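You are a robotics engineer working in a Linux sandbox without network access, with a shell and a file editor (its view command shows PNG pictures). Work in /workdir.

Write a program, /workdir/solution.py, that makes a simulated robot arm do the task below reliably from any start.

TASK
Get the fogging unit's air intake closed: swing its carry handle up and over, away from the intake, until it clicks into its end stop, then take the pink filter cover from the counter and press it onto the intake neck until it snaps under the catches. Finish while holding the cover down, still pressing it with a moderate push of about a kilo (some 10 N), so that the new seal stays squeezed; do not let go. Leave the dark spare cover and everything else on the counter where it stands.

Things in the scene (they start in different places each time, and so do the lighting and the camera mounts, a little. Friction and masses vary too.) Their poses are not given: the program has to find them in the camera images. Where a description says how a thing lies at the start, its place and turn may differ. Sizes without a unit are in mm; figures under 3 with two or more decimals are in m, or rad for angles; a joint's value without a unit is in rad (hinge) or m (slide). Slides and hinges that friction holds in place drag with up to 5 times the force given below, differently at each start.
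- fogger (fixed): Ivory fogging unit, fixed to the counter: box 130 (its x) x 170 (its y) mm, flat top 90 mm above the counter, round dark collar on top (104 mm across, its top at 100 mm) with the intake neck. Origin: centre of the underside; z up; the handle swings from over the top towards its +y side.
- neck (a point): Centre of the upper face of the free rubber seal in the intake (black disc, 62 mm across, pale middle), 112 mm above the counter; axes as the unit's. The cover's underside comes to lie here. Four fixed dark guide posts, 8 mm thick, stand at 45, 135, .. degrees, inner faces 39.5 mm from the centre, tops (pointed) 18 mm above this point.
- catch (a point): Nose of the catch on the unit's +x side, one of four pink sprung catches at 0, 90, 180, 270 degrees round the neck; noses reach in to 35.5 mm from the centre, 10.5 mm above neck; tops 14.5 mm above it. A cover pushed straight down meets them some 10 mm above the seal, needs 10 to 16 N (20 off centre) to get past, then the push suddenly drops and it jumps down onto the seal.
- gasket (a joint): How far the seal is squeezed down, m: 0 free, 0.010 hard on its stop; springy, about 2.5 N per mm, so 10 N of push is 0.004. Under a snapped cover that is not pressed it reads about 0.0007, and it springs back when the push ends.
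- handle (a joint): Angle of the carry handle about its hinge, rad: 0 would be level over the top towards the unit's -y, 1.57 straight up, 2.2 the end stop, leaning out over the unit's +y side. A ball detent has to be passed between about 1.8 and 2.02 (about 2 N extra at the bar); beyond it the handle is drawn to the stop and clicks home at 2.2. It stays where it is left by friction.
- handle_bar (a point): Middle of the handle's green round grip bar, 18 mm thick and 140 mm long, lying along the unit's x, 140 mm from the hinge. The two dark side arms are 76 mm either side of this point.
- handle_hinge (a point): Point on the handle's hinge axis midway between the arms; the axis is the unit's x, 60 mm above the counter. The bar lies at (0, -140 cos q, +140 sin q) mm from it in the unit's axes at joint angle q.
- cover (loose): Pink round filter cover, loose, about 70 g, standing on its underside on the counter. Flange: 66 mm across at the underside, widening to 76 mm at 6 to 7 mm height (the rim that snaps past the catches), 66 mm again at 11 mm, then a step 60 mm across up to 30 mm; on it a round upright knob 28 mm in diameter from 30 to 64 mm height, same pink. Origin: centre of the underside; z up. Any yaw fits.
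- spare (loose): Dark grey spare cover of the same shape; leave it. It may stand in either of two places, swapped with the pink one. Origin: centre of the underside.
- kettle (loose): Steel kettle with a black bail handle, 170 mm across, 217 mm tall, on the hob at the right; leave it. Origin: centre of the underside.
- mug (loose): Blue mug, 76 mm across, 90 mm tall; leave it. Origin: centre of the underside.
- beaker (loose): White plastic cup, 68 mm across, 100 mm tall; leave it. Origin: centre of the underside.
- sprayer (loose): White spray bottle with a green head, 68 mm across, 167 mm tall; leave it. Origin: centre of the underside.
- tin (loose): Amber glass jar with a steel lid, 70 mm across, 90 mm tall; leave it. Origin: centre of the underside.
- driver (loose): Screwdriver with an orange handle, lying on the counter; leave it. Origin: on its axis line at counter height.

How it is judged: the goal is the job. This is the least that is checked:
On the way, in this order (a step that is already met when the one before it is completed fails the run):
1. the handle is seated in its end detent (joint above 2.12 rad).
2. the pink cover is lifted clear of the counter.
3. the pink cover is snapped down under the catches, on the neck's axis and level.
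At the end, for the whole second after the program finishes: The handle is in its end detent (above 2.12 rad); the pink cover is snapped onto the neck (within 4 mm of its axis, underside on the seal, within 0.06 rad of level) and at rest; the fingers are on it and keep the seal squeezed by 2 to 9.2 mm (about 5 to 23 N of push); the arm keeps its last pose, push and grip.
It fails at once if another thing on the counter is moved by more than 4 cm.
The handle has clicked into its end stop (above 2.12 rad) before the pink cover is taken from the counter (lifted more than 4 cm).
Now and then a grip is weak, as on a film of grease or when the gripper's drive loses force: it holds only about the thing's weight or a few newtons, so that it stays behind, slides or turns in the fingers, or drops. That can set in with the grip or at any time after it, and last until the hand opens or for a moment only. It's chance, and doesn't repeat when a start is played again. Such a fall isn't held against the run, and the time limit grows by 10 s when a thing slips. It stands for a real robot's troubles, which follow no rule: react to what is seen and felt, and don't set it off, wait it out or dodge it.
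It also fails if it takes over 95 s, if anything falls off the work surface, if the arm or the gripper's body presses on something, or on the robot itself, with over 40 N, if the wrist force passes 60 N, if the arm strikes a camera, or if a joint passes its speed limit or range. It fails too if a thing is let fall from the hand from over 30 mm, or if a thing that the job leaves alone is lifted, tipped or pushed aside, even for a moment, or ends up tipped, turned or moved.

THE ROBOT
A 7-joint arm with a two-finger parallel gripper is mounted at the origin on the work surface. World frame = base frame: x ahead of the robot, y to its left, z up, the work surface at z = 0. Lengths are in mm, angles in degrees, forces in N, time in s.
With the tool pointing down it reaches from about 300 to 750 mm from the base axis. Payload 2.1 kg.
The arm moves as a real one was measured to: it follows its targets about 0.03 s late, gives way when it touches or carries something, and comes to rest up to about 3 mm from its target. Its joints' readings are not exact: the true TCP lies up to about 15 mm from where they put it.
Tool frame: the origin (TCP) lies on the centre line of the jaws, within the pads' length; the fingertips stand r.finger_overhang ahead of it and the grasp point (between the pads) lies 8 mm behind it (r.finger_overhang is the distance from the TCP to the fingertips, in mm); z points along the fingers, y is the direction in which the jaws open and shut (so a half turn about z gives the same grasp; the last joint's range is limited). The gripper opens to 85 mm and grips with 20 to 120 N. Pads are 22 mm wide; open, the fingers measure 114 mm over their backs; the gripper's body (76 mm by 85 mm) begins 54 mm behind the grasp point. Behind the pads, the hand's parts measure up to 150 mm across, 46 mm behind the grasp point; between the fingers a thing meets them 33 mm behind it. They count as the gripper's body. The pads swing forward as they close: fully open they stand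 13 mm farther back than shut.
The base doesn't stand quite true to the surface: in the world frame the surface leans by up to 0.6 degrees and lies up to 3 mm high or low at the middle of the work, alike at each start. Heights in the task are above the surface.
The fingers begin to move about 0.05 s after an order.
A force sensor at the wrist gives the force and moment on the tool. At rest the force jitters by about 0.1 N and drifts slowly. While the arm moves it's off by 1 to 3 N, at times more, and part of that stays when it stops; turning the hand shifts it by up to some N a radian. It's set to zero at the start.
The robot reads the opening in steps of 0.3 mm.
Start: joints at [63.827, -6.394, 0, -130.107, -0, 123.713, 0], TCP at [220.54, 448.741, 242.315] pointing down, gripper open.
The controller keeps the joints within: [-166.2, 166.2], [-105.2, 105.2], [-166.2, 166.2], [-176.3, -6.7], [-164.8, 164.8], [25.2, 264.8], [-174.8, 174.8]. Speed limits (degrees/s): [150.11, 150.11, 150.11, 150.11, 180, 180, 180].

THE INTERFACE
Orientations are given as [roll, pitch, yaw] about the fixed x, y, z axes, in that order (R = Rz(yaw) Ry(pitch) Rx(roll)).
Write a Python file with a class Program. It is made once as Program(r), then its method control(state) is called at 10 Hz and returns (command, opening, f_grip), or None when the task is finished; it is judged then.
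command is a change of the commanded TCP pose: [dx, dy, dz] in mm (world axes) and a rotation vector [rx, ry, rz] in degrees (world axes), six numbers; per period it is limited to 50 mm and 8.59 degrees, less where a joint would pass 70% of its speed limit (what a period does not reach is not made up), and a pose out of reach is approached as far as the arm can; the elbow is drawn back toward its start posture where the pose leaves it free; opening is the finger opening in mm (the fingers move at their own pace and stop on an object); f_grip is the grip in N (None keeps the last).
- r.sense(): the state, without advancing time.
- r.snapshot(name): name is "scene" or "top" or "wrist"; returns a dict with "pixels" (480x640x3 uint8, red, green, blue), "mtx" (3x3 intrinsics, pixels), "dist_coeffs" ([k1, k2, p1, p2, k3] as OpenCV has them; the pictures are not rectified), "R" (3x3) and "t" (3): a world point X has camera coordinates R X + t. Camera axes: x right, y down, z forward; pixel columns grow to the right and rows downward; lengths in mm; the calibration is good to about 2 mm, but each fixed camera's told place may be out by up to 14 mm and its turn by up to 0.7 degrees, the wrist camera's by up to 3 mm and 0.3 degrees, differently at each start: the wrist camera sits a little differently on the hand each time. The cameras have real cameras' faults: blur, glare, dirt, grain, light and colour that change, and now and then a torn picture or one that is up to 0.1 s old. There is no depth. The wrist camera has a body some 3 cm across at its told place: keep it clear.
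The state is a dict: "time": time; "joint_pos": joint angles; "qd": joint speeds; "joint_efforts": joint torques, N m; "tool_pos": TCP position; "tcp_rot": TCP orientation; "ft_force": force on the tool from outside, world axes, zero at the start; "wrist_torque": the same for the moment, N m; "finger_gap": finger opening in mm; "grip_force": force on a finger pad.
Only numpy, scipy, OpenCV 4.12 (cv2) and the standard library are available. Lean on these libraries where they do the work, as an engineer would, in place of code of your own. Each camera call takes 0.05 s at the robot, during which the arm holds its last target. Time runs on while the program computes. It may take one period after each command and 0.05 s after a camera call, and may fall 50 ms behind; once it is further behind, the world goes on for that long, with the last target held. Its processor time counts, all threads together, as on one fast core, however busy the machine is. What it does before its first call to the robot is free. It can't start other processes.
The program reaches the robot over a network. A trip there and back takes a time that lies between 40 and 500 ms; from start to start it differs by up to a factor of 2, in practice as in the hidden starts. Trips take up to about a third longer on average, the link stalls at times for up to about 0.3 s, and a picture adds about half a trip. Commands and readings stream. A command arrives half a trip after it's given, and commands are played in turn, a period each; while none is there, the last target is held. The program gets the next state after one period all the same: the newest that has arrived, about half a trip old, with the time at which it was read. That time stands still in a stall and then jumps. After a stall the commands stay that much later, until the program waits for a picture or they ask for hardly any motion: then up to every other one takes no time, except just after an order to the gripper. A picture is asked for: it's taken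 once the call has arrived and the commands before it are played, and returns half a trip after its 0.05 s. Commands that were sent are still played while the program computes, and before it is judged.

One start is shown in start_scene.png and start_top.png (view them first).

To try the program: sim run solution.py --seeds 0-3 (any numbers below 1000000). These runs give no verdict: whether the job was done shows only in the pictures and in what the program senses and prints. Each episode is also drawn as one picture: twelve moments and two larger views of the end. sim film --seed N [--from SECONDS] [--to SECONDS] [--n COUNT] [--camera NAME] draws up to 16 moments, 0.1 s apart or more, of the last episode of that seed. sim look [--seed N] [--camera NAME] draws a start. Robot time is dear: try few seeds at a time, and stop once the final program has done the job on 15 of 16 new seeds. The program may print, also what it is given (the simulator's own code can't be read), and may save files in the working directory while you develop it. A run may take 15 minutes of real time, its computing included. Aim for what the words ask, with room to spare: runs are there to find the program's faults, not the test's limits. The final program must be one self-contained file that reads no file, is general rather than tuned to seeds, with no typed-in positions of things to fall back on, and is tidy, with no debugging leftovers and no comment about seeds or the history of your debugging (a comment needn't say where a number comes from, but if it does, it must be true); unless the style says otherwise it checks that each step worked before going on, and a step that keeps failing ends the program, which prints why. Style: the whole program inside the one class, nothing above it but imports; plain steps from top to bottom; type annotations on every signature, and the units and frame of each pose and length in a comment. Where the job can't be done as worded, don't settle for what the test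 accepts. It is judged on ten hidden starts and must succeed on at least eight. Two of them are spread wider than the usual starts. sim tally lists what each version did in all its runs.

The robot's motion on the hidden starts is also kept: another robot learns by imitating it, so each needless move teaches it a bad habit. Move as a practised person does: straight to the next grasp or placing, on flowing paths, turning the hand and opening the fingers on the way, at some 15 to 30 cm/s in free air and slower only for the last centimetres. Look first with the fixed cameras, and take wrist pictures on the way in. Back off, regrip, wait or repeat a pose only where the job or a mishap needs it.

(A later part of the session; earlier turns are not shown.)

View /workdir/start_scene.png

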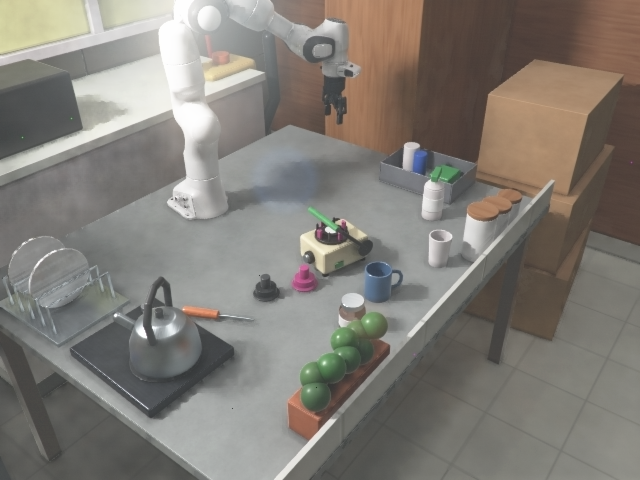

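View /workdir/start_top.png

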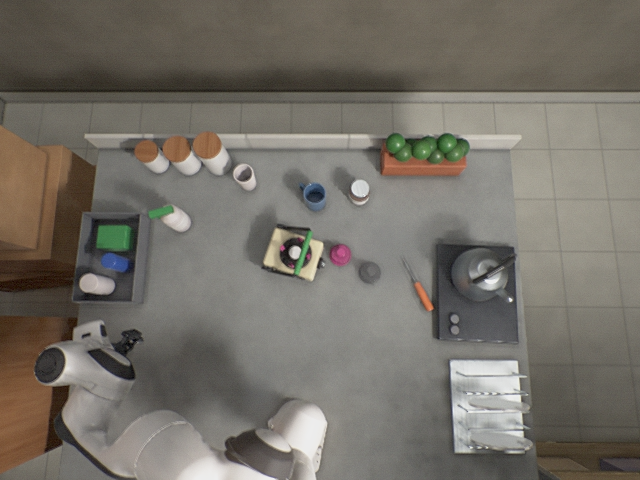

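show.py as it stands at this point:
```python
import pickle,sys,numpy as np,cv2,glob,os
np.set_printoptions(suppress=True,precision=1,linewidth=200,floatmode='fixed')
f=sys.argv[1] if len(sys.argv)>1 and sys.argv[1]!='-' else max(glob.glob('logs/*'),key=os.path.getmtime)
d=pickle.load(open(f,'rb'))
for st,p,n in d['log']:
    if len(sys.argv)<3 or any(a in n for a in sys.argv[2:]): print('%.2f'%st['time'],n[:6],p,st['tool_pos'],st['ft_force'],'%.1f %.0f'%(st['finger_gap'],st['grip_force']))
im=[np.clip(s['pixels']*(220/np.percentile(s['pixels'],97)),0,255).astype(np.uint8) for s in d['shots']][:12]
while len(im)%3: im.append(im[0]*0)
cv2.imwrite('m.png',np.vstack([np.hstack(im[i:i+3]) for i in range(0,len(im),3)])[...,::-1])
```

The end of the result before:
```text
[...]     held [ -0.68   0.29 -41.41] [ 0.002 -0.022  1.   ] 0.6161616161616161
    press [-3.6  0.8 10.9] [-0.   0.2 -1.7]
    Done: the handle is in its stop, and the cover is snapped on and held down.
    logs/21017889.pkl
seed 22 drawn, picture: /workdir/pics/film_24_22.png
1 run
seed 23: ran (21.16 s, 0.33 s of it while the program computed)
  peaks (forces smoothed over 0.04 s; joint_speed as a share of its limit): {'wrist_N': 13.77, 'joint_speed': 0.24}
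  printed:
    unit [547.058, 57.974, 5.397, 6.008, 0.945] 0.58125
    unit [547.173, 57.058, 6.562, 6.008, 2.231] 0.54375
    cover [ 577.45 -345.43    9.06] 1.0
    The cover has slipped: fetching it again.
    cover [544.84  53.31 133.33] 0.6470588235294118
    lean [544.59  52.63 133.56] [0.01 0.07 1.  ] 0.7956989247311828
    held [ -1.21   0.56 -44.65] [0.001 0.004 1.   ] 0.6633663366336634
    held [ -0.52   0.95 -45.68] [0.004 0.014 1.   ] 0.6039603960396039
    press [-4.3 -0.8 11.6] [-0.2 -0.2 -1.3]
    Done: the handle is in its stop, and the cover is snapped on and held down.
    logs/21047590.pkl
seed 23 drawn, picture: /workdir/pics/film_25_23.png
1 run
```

```bash
cd /workdir; python3 show.py logs/20964415.pkl grip set_down press > l.txt; awk '$1>28' l.txt | cut -c1-100 | head -150; sim film --seed 21 --from 15 --to 45 --n 16
```

View /workdir/m.png

View /workdir/pics/film_23_21.png

```text
28.03 set_do [ 504.1 -204.4  225.3] [ 498.8 -203.5  225.8] [-0.7 -1.1 -0.4] 26.3 59
28.13 set_do [ 505.9 -203.9  225.3] [ 500.1 -202.7  225.4] [-0.0 -0.7 -0.7] 26.3 59
28.23 set_do [ 507.5 -203.4  225.3] [ 501.4 -202.3  225.1] [ 0.2 -1.0 -0.3] 26.3 59
28.33 set_do [ 509.1 -202.9  225.3] [ 503.4 -200.9  225.2] [ 0.0 -0.2 -0.3] 26.3 59
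28.43 set_do [ 510.5 -202.4  225.3] [ 505.3 -201.1  225.6] [-0.5 -1.1 -0.2] 26.3 59
28.53 set_do [ 511.9 -202.0  225.3] [ 507.8 -200.5  225.4] [-0.5 -1.0 -0.5] 26.3 59
28.63 set_do [ 513.2 -201.6  225.3] [ 509.1 -199.8  224.7] [-0.6 -0.6 -0.4] 26.3 59
28.73 set_do [ 514.3 -201.3  225.3] [ 510.2 -199.8  225.1] [-0.1 -1.1 -0.4] 26.3 59
28.83 set_do [ 515.4 -200.9  225.3] [ 511.6 -199.5  225.5] [ 0.3 -0.6 -0.2] 26.3 59
28.93 set_do [ 516.4 -200.6  225.3] [ 512.9 -199.1  225.4] [ 0.2 -0.9 -0.1] 26.3 59
29.02 set_do [ 517.3 -200.4  225.3] [ 514.0 -198.8  225.4] [ 0.4 -1.2 -0.3] 26.3 59
29.13 set_do [ 518.0 -200.1  225.3] [ 515.3 -198.5  225.6] [-0.1 -0.8 -0.0] 26.3 59
29.23 set_do [ 518.7 -199.9  225.3] [ 516.5 -198.4  225.9] [ 0.3 -0.6  0.1] 26.3 59
29.33 set_do [ 519.3 -199.7  225.3] [ 517.5 -198.3  225.8] [-0.3 -0.6  0.4] 26.3 59
29.43 set_do [ 519.8 -199.6  225.3] [ 518.6 -198.1  225.6] [ 0.4 -1.3 -0.1] 26.3 59
29.53 set_do [ 520.2 -199.5  225.3] [ 519.9 -197.8  225.0] [ 0.4 -0.9 -0.1] 26.3 59
29.63 set_do [ 520.5 -199.4  225.3] [ 520.3 -197.6  225.4] [ 0.4 -1.0  0.3] 26.3 59
29.73 set_do [ 520.7 -199.3  225.3] [ 520.0 -197.8  225.7] [ 0.4 -1.1 -0.1] 26.3 59
29.83 set_do [ 520.8 -199.3  225.3] [ 519.9 -198.2  225.5] [ 0.2 -1.0  0.2] 26.3 59
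29.93 set_do [ 520.8 -199.3  225.3] [ 520.1 -198.1  225.3] [ 0.2 -0.8  0.2] 26.3 59
30.02 set_do [ 520.8 -199.3  223.5] [ 520.2 -198.0  225.3] [ 0.3 -0.4  0.2] 26.3 59
30.13 set_do [ 520.8 -199.3  216.7] [ 520.2 -198.2  225.2] [ 0.3 -0.7  0.1] 26.3 59
30.23 set_do [ 520.8 -199.3  202.9] [ 520.2 -198.3  224.2] [ 0.4 -0.4  0.8] 26.3 59
30.33 set_do [ 520.8 -199.3  182.6] [ 520.1 -198.5  219.2] [ 0.6 -0.8  1.0] 26.3 59
30.43 set_do [ 520.8 -199.3  159.7] [ 519.9 -198.5  208.0] [ 0.7 -0.9  0.8] 26.3 59
30.53 set_do [ 520.8 -199.3  139.0] [ 520.5 -197.3  195.3] [ 0.9 -1.0 -0.1] 26.3 59
30.63 set_do [ 520.8 -199.3  121.8] [ 521.6 -197.0  183.2] [-0.5 -1.1  1.0] 26.3 59
30.73 set_do [ 520.8 -199.3  108.0] [ 523.1 -197.8  167.6] [ 0.6 -1.6  1.6] 26.3 59
30.82 set_do [ 520.8 -199.3   97.7] [ 522.0 -196.7  147.8] [ 0.3 -0.3 -0.0] 26.3 59
30.93 set_do [ 520.8 -199.3   90.8] [ 519.8 -198.0  128.1] [ 0.2 -0.9 -0.6] 26.3 59
31.03 set_do [ 520.8 -199.3   87.4] [ 519.9 -199.5  117.2] [ 0.0 -1.6 -0.1] 26.3 59
31.13 set_do [ 520.8 -199.3   86.5] [ 521.2 -198.6  110.5] [ 0.4 -1.0  0.0] 26.3 59
31.53 set_do [ 520.8 -199.3   86.2] [ 521.7 -198.8  105.0] [ 0.0 -0.8  0.0] 26.3 59
31.63 set_do [ 520.8 -199.3   84.8] [ 521.8 -198.4  104.9] [ 0.2 -0.9 -0.0] 26.3 59
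31.73 set_do [ 520.8 -199.3   82.6] [ 521.9 -198.4  104.6] [ 0.3 -0.9  0.5] 26.3 59
31.83 set_do [ 520.8 -199.3   80.1] [ 521.8 -198.6  103.7] [ 0.4 -1.3  0.5] 26.3 59
31.93 set_do [ 520.8 -199.3   77.6] [ 521.9 -198.3  102.5] [ 0.1 -1.1  0.5] 26.3 59
32.03 set_do [ 520.8 -199.3   75.1] [ 521.7 -198.2   99.8] [ 0.3 -1.0  0.2] 26.3 59
32.13 set_do [ 520.8 -199.3   72.7] [ 521.4 -198.4   97.1] [ 0.4 -0.8  0.5] 26.3 59
32.23 set_do [ 520.8 -199.3   70.2] [ 521.4 -198.5   94.8] [ 0.4 -0.9  0.2] 26.3 59
32.33 set_do [ 520.8 -199.3   67.7] [ 521.1 -198.8   92.5] [-0.2 -0.7  0.2] 26.3 59
32.42 set_do [ 520.8 -199.3   65.2] [ 520.9 -198.9   90.4] [ 0.4 -0.8  0.4] 26.3 59
32.52 set_do [ 520.8 -199.3   62.8] [ 520.8 -198.6   87.6] [ 0.4 -1.0  0.1] 26.3 59
32.63 set_do [ 520.8 -199.3   60.3] [ 520.6 -198.4   84.9] [ 0.7 -0.8  0.1] 26.3 59
32.73 set_do [ 520.8 -199.3   57.8] [ 520.4 -198.3   82.4] [ 0.3 -0.9  0.5] 26.3 59
32.83 set_do [ 520.8 -199.3   55.3] [ 520.4 -198.4   80.0] [ 0.3 -1.1  0.5] 26.3 59
32.93 set_do [ 520.8 -199.3   52.9] [ 520.5 -198.4   77.5] [ 0.4 -0.9  0.6] 26.3 59
33.02 set_do [ 520.8 -199.3   50.4] [ 520.5 -198.4   75.2] [ 0.6 -0.8  0.4] 26.3 59
33.13 set_do [ 520.8 -199.3   47.9] [ 520.5 -198.4   72.5] [ 0.1 -1.0  0.1] 26.3 59
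33.23 set_do [ 520.8 -199.3   45.4] [ 520.5 -198.4   70.1] [ 0.3 -0.6  0.2] 26.3 59
33.33 set_do [ 520.8 -199.3   43.2] [ 520.5 -198.4   67.6] [-0.1 -0.6  0.3] 26.3 59
33.43 set_do [ 520.8 -199.3   41.8] [ 520.6 -198.4   65.1] [ 0.3 -0.8  0.2] 26.3 59
33.53 set_do [ 520.8 -199.3   41.5] [ 520.6 -198.4   62.8] [ 0.2 -0.8  0.6] 26.3 59
34.13 set_do [ 520.8 -199.3   43.1] [ 520.9 -198.5   60.5] [ 0.2 -0.7  0.7] 45.9 0
34.23 set_do [ 520.8 -199.3   49.7] [ 520.9 -198.5   60.5] [ 0.2 -0.6  0.7] 45.9 0
34.33 set_do [ 520.8 -199.3   62.6] [ 521.1 -198.4   60.9] [ 0.1 -0.9 -0.1] 45.9 0
34.43 set_do [ 520.8 -199.3   77.9] [ 523.2 -198.1   65.6] [ 0.2 -1.1 -0.6] 45.9 0
34.53 set_do [ 520.8 -199.3   91.0] [ 524.5 -198.2   77.3] [ 0.8 -1.3 -0.7] 45.9 0
34.62 set_do [ 520.8 -199.3  100.8] [ 524.2 -198.9   92.8] [ 0.4 -0.8  0.7] 45.9 0
34.73 set_do [ 520.8 -199.3  107.4] [ 523.3 -199.3  109.3] [ 0.7 -0.7  1.2] 45.9 0
34.83 set_do [ 520.8 -199.3  110.7] [ 523.0 -198.7  119.4] [ 0.5 -0.6  1.2] 45.9 0
34.93 set_do [ 520.8 -199.3  111.5] [ 523.1 -198.5  125.8] [ 0.2 -1.1  1.2] 45.9 0
38.73 grip [ 520.2 -198.7  138.9] [ 523.1 -196.5  154.2] [ 0.2 -0.2  0.1] 45.9 0
39.15 grip [ 517.8 -196.4  133.4] [ 523.3 -196.6  154.3] [ 0.4 -0.1  0.3] 45.9 0
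39.25 grip [ 512.9 -191.8  122.4] [ 522.8 -196.1  153.1] [ 0.6 -0.4  1.0] 45.9 0
39.34 grip [ 506.2 -185.5  106.8] [ 520.5 -194.3  148.6] [-0.3 -0.1  0.9] 45.9 0
39.45 grip [ 500.3 -179.9   89.9] [ 515.2 -188.6  137.5] [-1.2  0.8 -1.1] 45.9 0
39.55 grip [ 497.6 -177.4   74.7] [ 511.1 -184.6  127.9] [ 0.7 -0.5  1.7] 45.9 0
39.65 grip [ 497.5 -177.3   62.1] [ 504.2 -179.2  112.0] [ 0.7 -1.1  1.8] 45.9 0
39.75 grip [ 497.5 -177.3   52.6] [ 498.3 -173.7   93.7] [-0.4  0.5  0.2] 45.9 0
39.85 grip [ 497.5 -177.3   46.3] [ 497.2 -172.9   80.5] [-0.3  0.4  0.0] 45.9 0
39.95 grip [ 497.5 -177.3   43.1] [ 498.3 -173.8   70.4] [ 0.3 -0.2  0.2] 45.9 0
40.05 grip [ 497.5 -177.3   42.3] [ 498.7 -173.9   62.3] [ 0.1 -0.6 -0.2] 45.9 0
40.15 grip [ 497.5 -177.3   42.3] [ 498.7 -173.8   57.6] [-0.5  0.0 -0.1] 45.9 0
40.24 grip [ 497.5 -177.3   42.3] [ 498.9 -174.0   56.4] [-0.1 -0.2 -0.0] 45.9 0
40.35 grip [ 497.5 -177.3   42.3] [ 499.3 -174.3   56.6] [ 0.1 -0.3  0.2] 41.2 0
42.65 press_ [556.3  47.7 190.9] [557.3  49.6 206.2] [ 0.0  0.3 -0.6] 26.0 59
42.99 press_ [556.7  48.8 186.9] [558.1  49.9 205.6] [ 0.0 -0.1 -0.6] 26.0 59
43.09 press_ [556.8  49.2 182.3] [558.2  50.2 205.1] [-0.1 -0.2  0.0] 26.0 59
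43.19 press_ [556.9  49.3 178.7] [557.9  51.3 201.9] [0.1 0.2 0.1] 26.0 59
43.29 press_ [556.9  49.3 175.8] [558.2  52.2 197.1] [-0.2  0.0 -0.3] 26.0 59
43.39 press_ [556.9  49.3 173.1] [558.4  51.8 192.8] [ 0.1 -0.0 -0.6] 26.0 59
43.49 press_ [556.9  49.3 170.5] [558.4  51.5 190.0] [ 0.4  0.1 -0.5] 26.0 59
43.59 press_ [556.9  49.3 167.8] [558.5  51.8 187.9] [ 0.0  0.3 -0.3] 26.0 59
43.68 press_ [556.9  49.3 165.7] [558.4  51.9 185.6] [-0.1  0.2 -0.1] 26.0 59
43.79 press_ [556.9  49.3 165.0] [558.6  51.9 182.8] [-1.8 -0.2  5.5] 26.0 59
44.19 press_ [556.5  49.2 165.6] [559.8  52.0 182.1] [-5.4 -0.6 11.7] 26.0 60
44.29 press_ [555.9  49.2 166.6] [559.9  52.1 182.1] [-5.3 -0.9 11.7] 26.0 60
44.39 press_ [555.7  49.2 166.9] [559.8  52.1 182.2] [-4.0 -0.5  8.7] 26.0 60
44.78 press_ [555.5  49.2 166.1] [558.9  52.2 182.5] [-2.4 -0.2  5.9] 26.0 59
44.89 press_ [555.3  49.2 164.6] [558.9  52.2 182.5] [-2.3 -0.2  6.1] 26.0 59
44.99 press_ [555.1  49.2 164.0] [559.0  52.2 182.3] [-2.5 -0.3  7.8] 26.0 59
45.39 press_ [554.9  49.2 164.7] [559.2  52.1 181.9] [-4.2 -1.1 12.0] 26.0 60
45.49 press_ [554.4  49.1 165.8] [559.2  52.1 181.9] [-4.0 -1.0 12.0] 26.0 60
45.59 press_ [554.2  49.1 166.3] [559.1  52.1 182.0] [-3.1 -0.8  9.2] 26.0 60
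45.99 press_ [554.1  49.1 165.5] [558.1  52.1 182.3] [-1.2 -0.1  6.2] 26.0 59
46.09 press_ [554.0  49.1 164.1] [558.1  52.1 182.3] [-1.4 -0.2  6.2] 26.0 59
46.19 press_ [553.9  49.1 163.6] [558.2  52.0 182.2] [-1.4  0.1  7.0] 26.0 59
46.59 press_ [554.8  49.7 163.6] [558.1  51.9 181.5] [-2.1  0.1  9.7] 26.0 59
46.92 press_ [556.7  51.0 163.6] [558.1  51.9 181.5] [-2.2  0.0  9.9] 26.0 59
47.02 press_ [558.1  51.9 163.8] [558.3  52.2 181.5] [-3.1 -1.1  9.9] 26.0 59
47.12 press_ [558.1  51.9 164.2] [559.0  52.6 181.5] [-5.9 -2.3 12.9] 26.0 60
47.52 press_ [557.8  51.8 164.8] [559.8  52.8 181.7] [-7.9 -2.9 14.0] 26.0 60
47.61 press_ [557.1  51.6 166.4] [559.8  52.7 181.7] [-8.1 -2.9 14.3] 26.0 60
47.72 press_ [556.6  51.4 167.7] [559.8  52.8 181.7] [-7.1 -3.0 12.3] 26.0 60
47.82 press_ [556.4  51.4 168.1] [559.7  52.9 182.1] [-4.2 -2.0  6.8] 26.0 59
48.20 press_ [556.3  51.3 167.2] [558.6  53.5 182.6] [-2.4 -0.6  3.0] 26.0 59
48.32 press_ [556.1  51.3 165.1] [558.6  53.5 182.6] [-2.3 -0.7  3.2] 26.0 59
48.42 press_ [555.9  51.3 163.4] [558.6  53.6 182.5] [-2.4 -1.1  4.4] 26.0 59
48.52 press_ [555.8  51.3 162.8] [558.6  53.5 182.3] [-3.5 -1.3  8.4] 26.0 59
48.92 press_ [555.5  51.2 163.8] [558.8  53.2 181.8] [-5.5 -1.7 13.6] 26.0 60
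49.01 press_ [554.9  51.1 165.6] [558.8  53.1 181.8] [-5.4 -1.6 13.8] 26.0 60
49.12 press_ [554.6  51.0 166.4] [558.8  53.1 181.8] [-5.2 -1.9 13.1] 26.0 60
49.52 press_ [554.5  51.0 165.5] [558.2  53.3 182.2] [-1.8 -0.5  5.8] 26.0 59
49.62 press_ [554.3  51.0 164.0] [558.2  53.3 182.2] [-1.7 -0.5  6.0] 26.0 59
49.72 press_ [554.2  51.0 163.4] [558.1  53.4 182.1] [-1.9 -1.1  7.2] 26.0 59
50.12 press_ [555.1  51.5 163.4] [558.1  53.4 181.9] [-3.0 -1.2 10.8] 26.0 60
50.44 press_ [557.0  52.7 163.5] [558.1  53.4 181.8] [-2.9 -1.1 10.8] 26.0 60
50.54 press_ [558.1  53.4 164.1] [558.2  53.4 181.8] [-4.2 -1.6 12.2] 26.0 60
50.64 press_ [558.1  53.4 164.5] [558.8  53.6 181.8] [-7.8 -3.0 15.4] 26.0 60
51.04 press_ [557.8  53.2 165.2] [559.3  53.9 182.1] [-8.7 -3.4 14.5] 26.0 60
51.14 press_ [557.1  53.0 166.9] [559.5  53.7 182.1] [-6.4 -3.7 11.8] 26.0 60
51.24 press_ [556.4  52.8 168.4] [559.6  53.5 182.0] [-7.0 -3.4 11.8] 26.0 60
51.33 press_ [556.2  52.7 168.8] [559.5  53.5 182.2] [-4.2 -2.5  6.6] 26.0 59
51.73 press_ [556.1  52.7 167.8] [558.5  54.2 182.8] [-2.0 -1.1  2.1] 26.0 59
51.84 press_ [556.0  52.6 165.5] [558.5  54.2 182.8] [-1.9 -1.1  2.2] 26.0 59
51.94 press_ [555.8  52.5 163.5] [558.5  54.2 182.7] [-2.0 -1.6  3.5] 26.0 59
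52.04 press_ [555.8  52.5 162.8] [558.4  54.1 182.4] [-3.9 -1.9  8.5] 26.0 59
52.44 press_ [555.6  52.4 163.4] [558.5  53.7 181.9] [-5.6 -2.4 13.8] 26.0 60
52.54 press_ [555.1  52.3 164.9] [558.5  53.7 181.9] [-5.7 -2.3 13.9] 26.0 60
52.64 press_ [554.7  52.1 166.2] [558.5  53.7 181.9] [-5.6 -2.3 13.8] 26.0 60
52.74 press_ [554.5  52.1 166.6] [558.5  53.8 182.1] [-4.4 -2.1 10.3] 26.0 60
53.14 press_ [554.4  52.0 165.7] [558.2  53.8 182.3] [-1.8 -1.2  6.0] 26.0 59
53.24 press_ [554.2  51.9 164.4] [558.2  53.8 182.3] [-1.9 -1.4  6.1] 26.0 59
53.34 press_ [554.1  51.9 163.8] [558.1  53.9 182.2] [-1.9 -1.8  7.4] 26.0 59
53.74 press_ [554.9  52.2 163.8] [558.1  53.8 182.0] [-3.2 -2.2 11.0] 26.0 60
54.07 press_ [556.6  53.1 163.8] [558.1  53.8 182.0] [-3.2 -2.2 10.9] 26.0 60
54.17 press_ [557.9  53.7 163.8] [558.1  53.8 182.0] [-4.0 -2.3 11.9] 26.0 60
54.27 press_ [558.1  53.8 163.9] [558.6  53.9 181.9] [-7.9 -3.6 14.9] 26.0 60
54.67 press_ [557.8  53.7 164.5] [559.4  53.7 182.0] [-7.2 -3.7 13.5] 26.0 60
54.77 press_ [557.2  53.4 165.9] [559.4  53.7 182.0] [-7.5 -3.8 14.0] 26.0 60
54.88 press_ [556.7  53.2 167.0] [559.4  53.7 182.0] [-7.5 -3.8 13.6] 26.0 60
54.98 press_ [556.5  53.1 167.4] [559.5  53.7 182.2] [-5.6 -3.0  9.0] 26.0 59
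55.38 press_ [556.3  53.0 166.4] [558.9  53.9 182.5] [-3.3 -1.8  5.3] 26.0 59
55.48 press_ [556.0  52.8 164.7] [558.9  53.9 182.5] [-3.3 -1.9  5.7] 26.0 59
55.58 press_ [555.8  52.7 164.0] [558.8  54.0 182.4] [-3.4 -2.3  7.3] 26.0 59
picture: /workdir/pics/part_1_21.png
```

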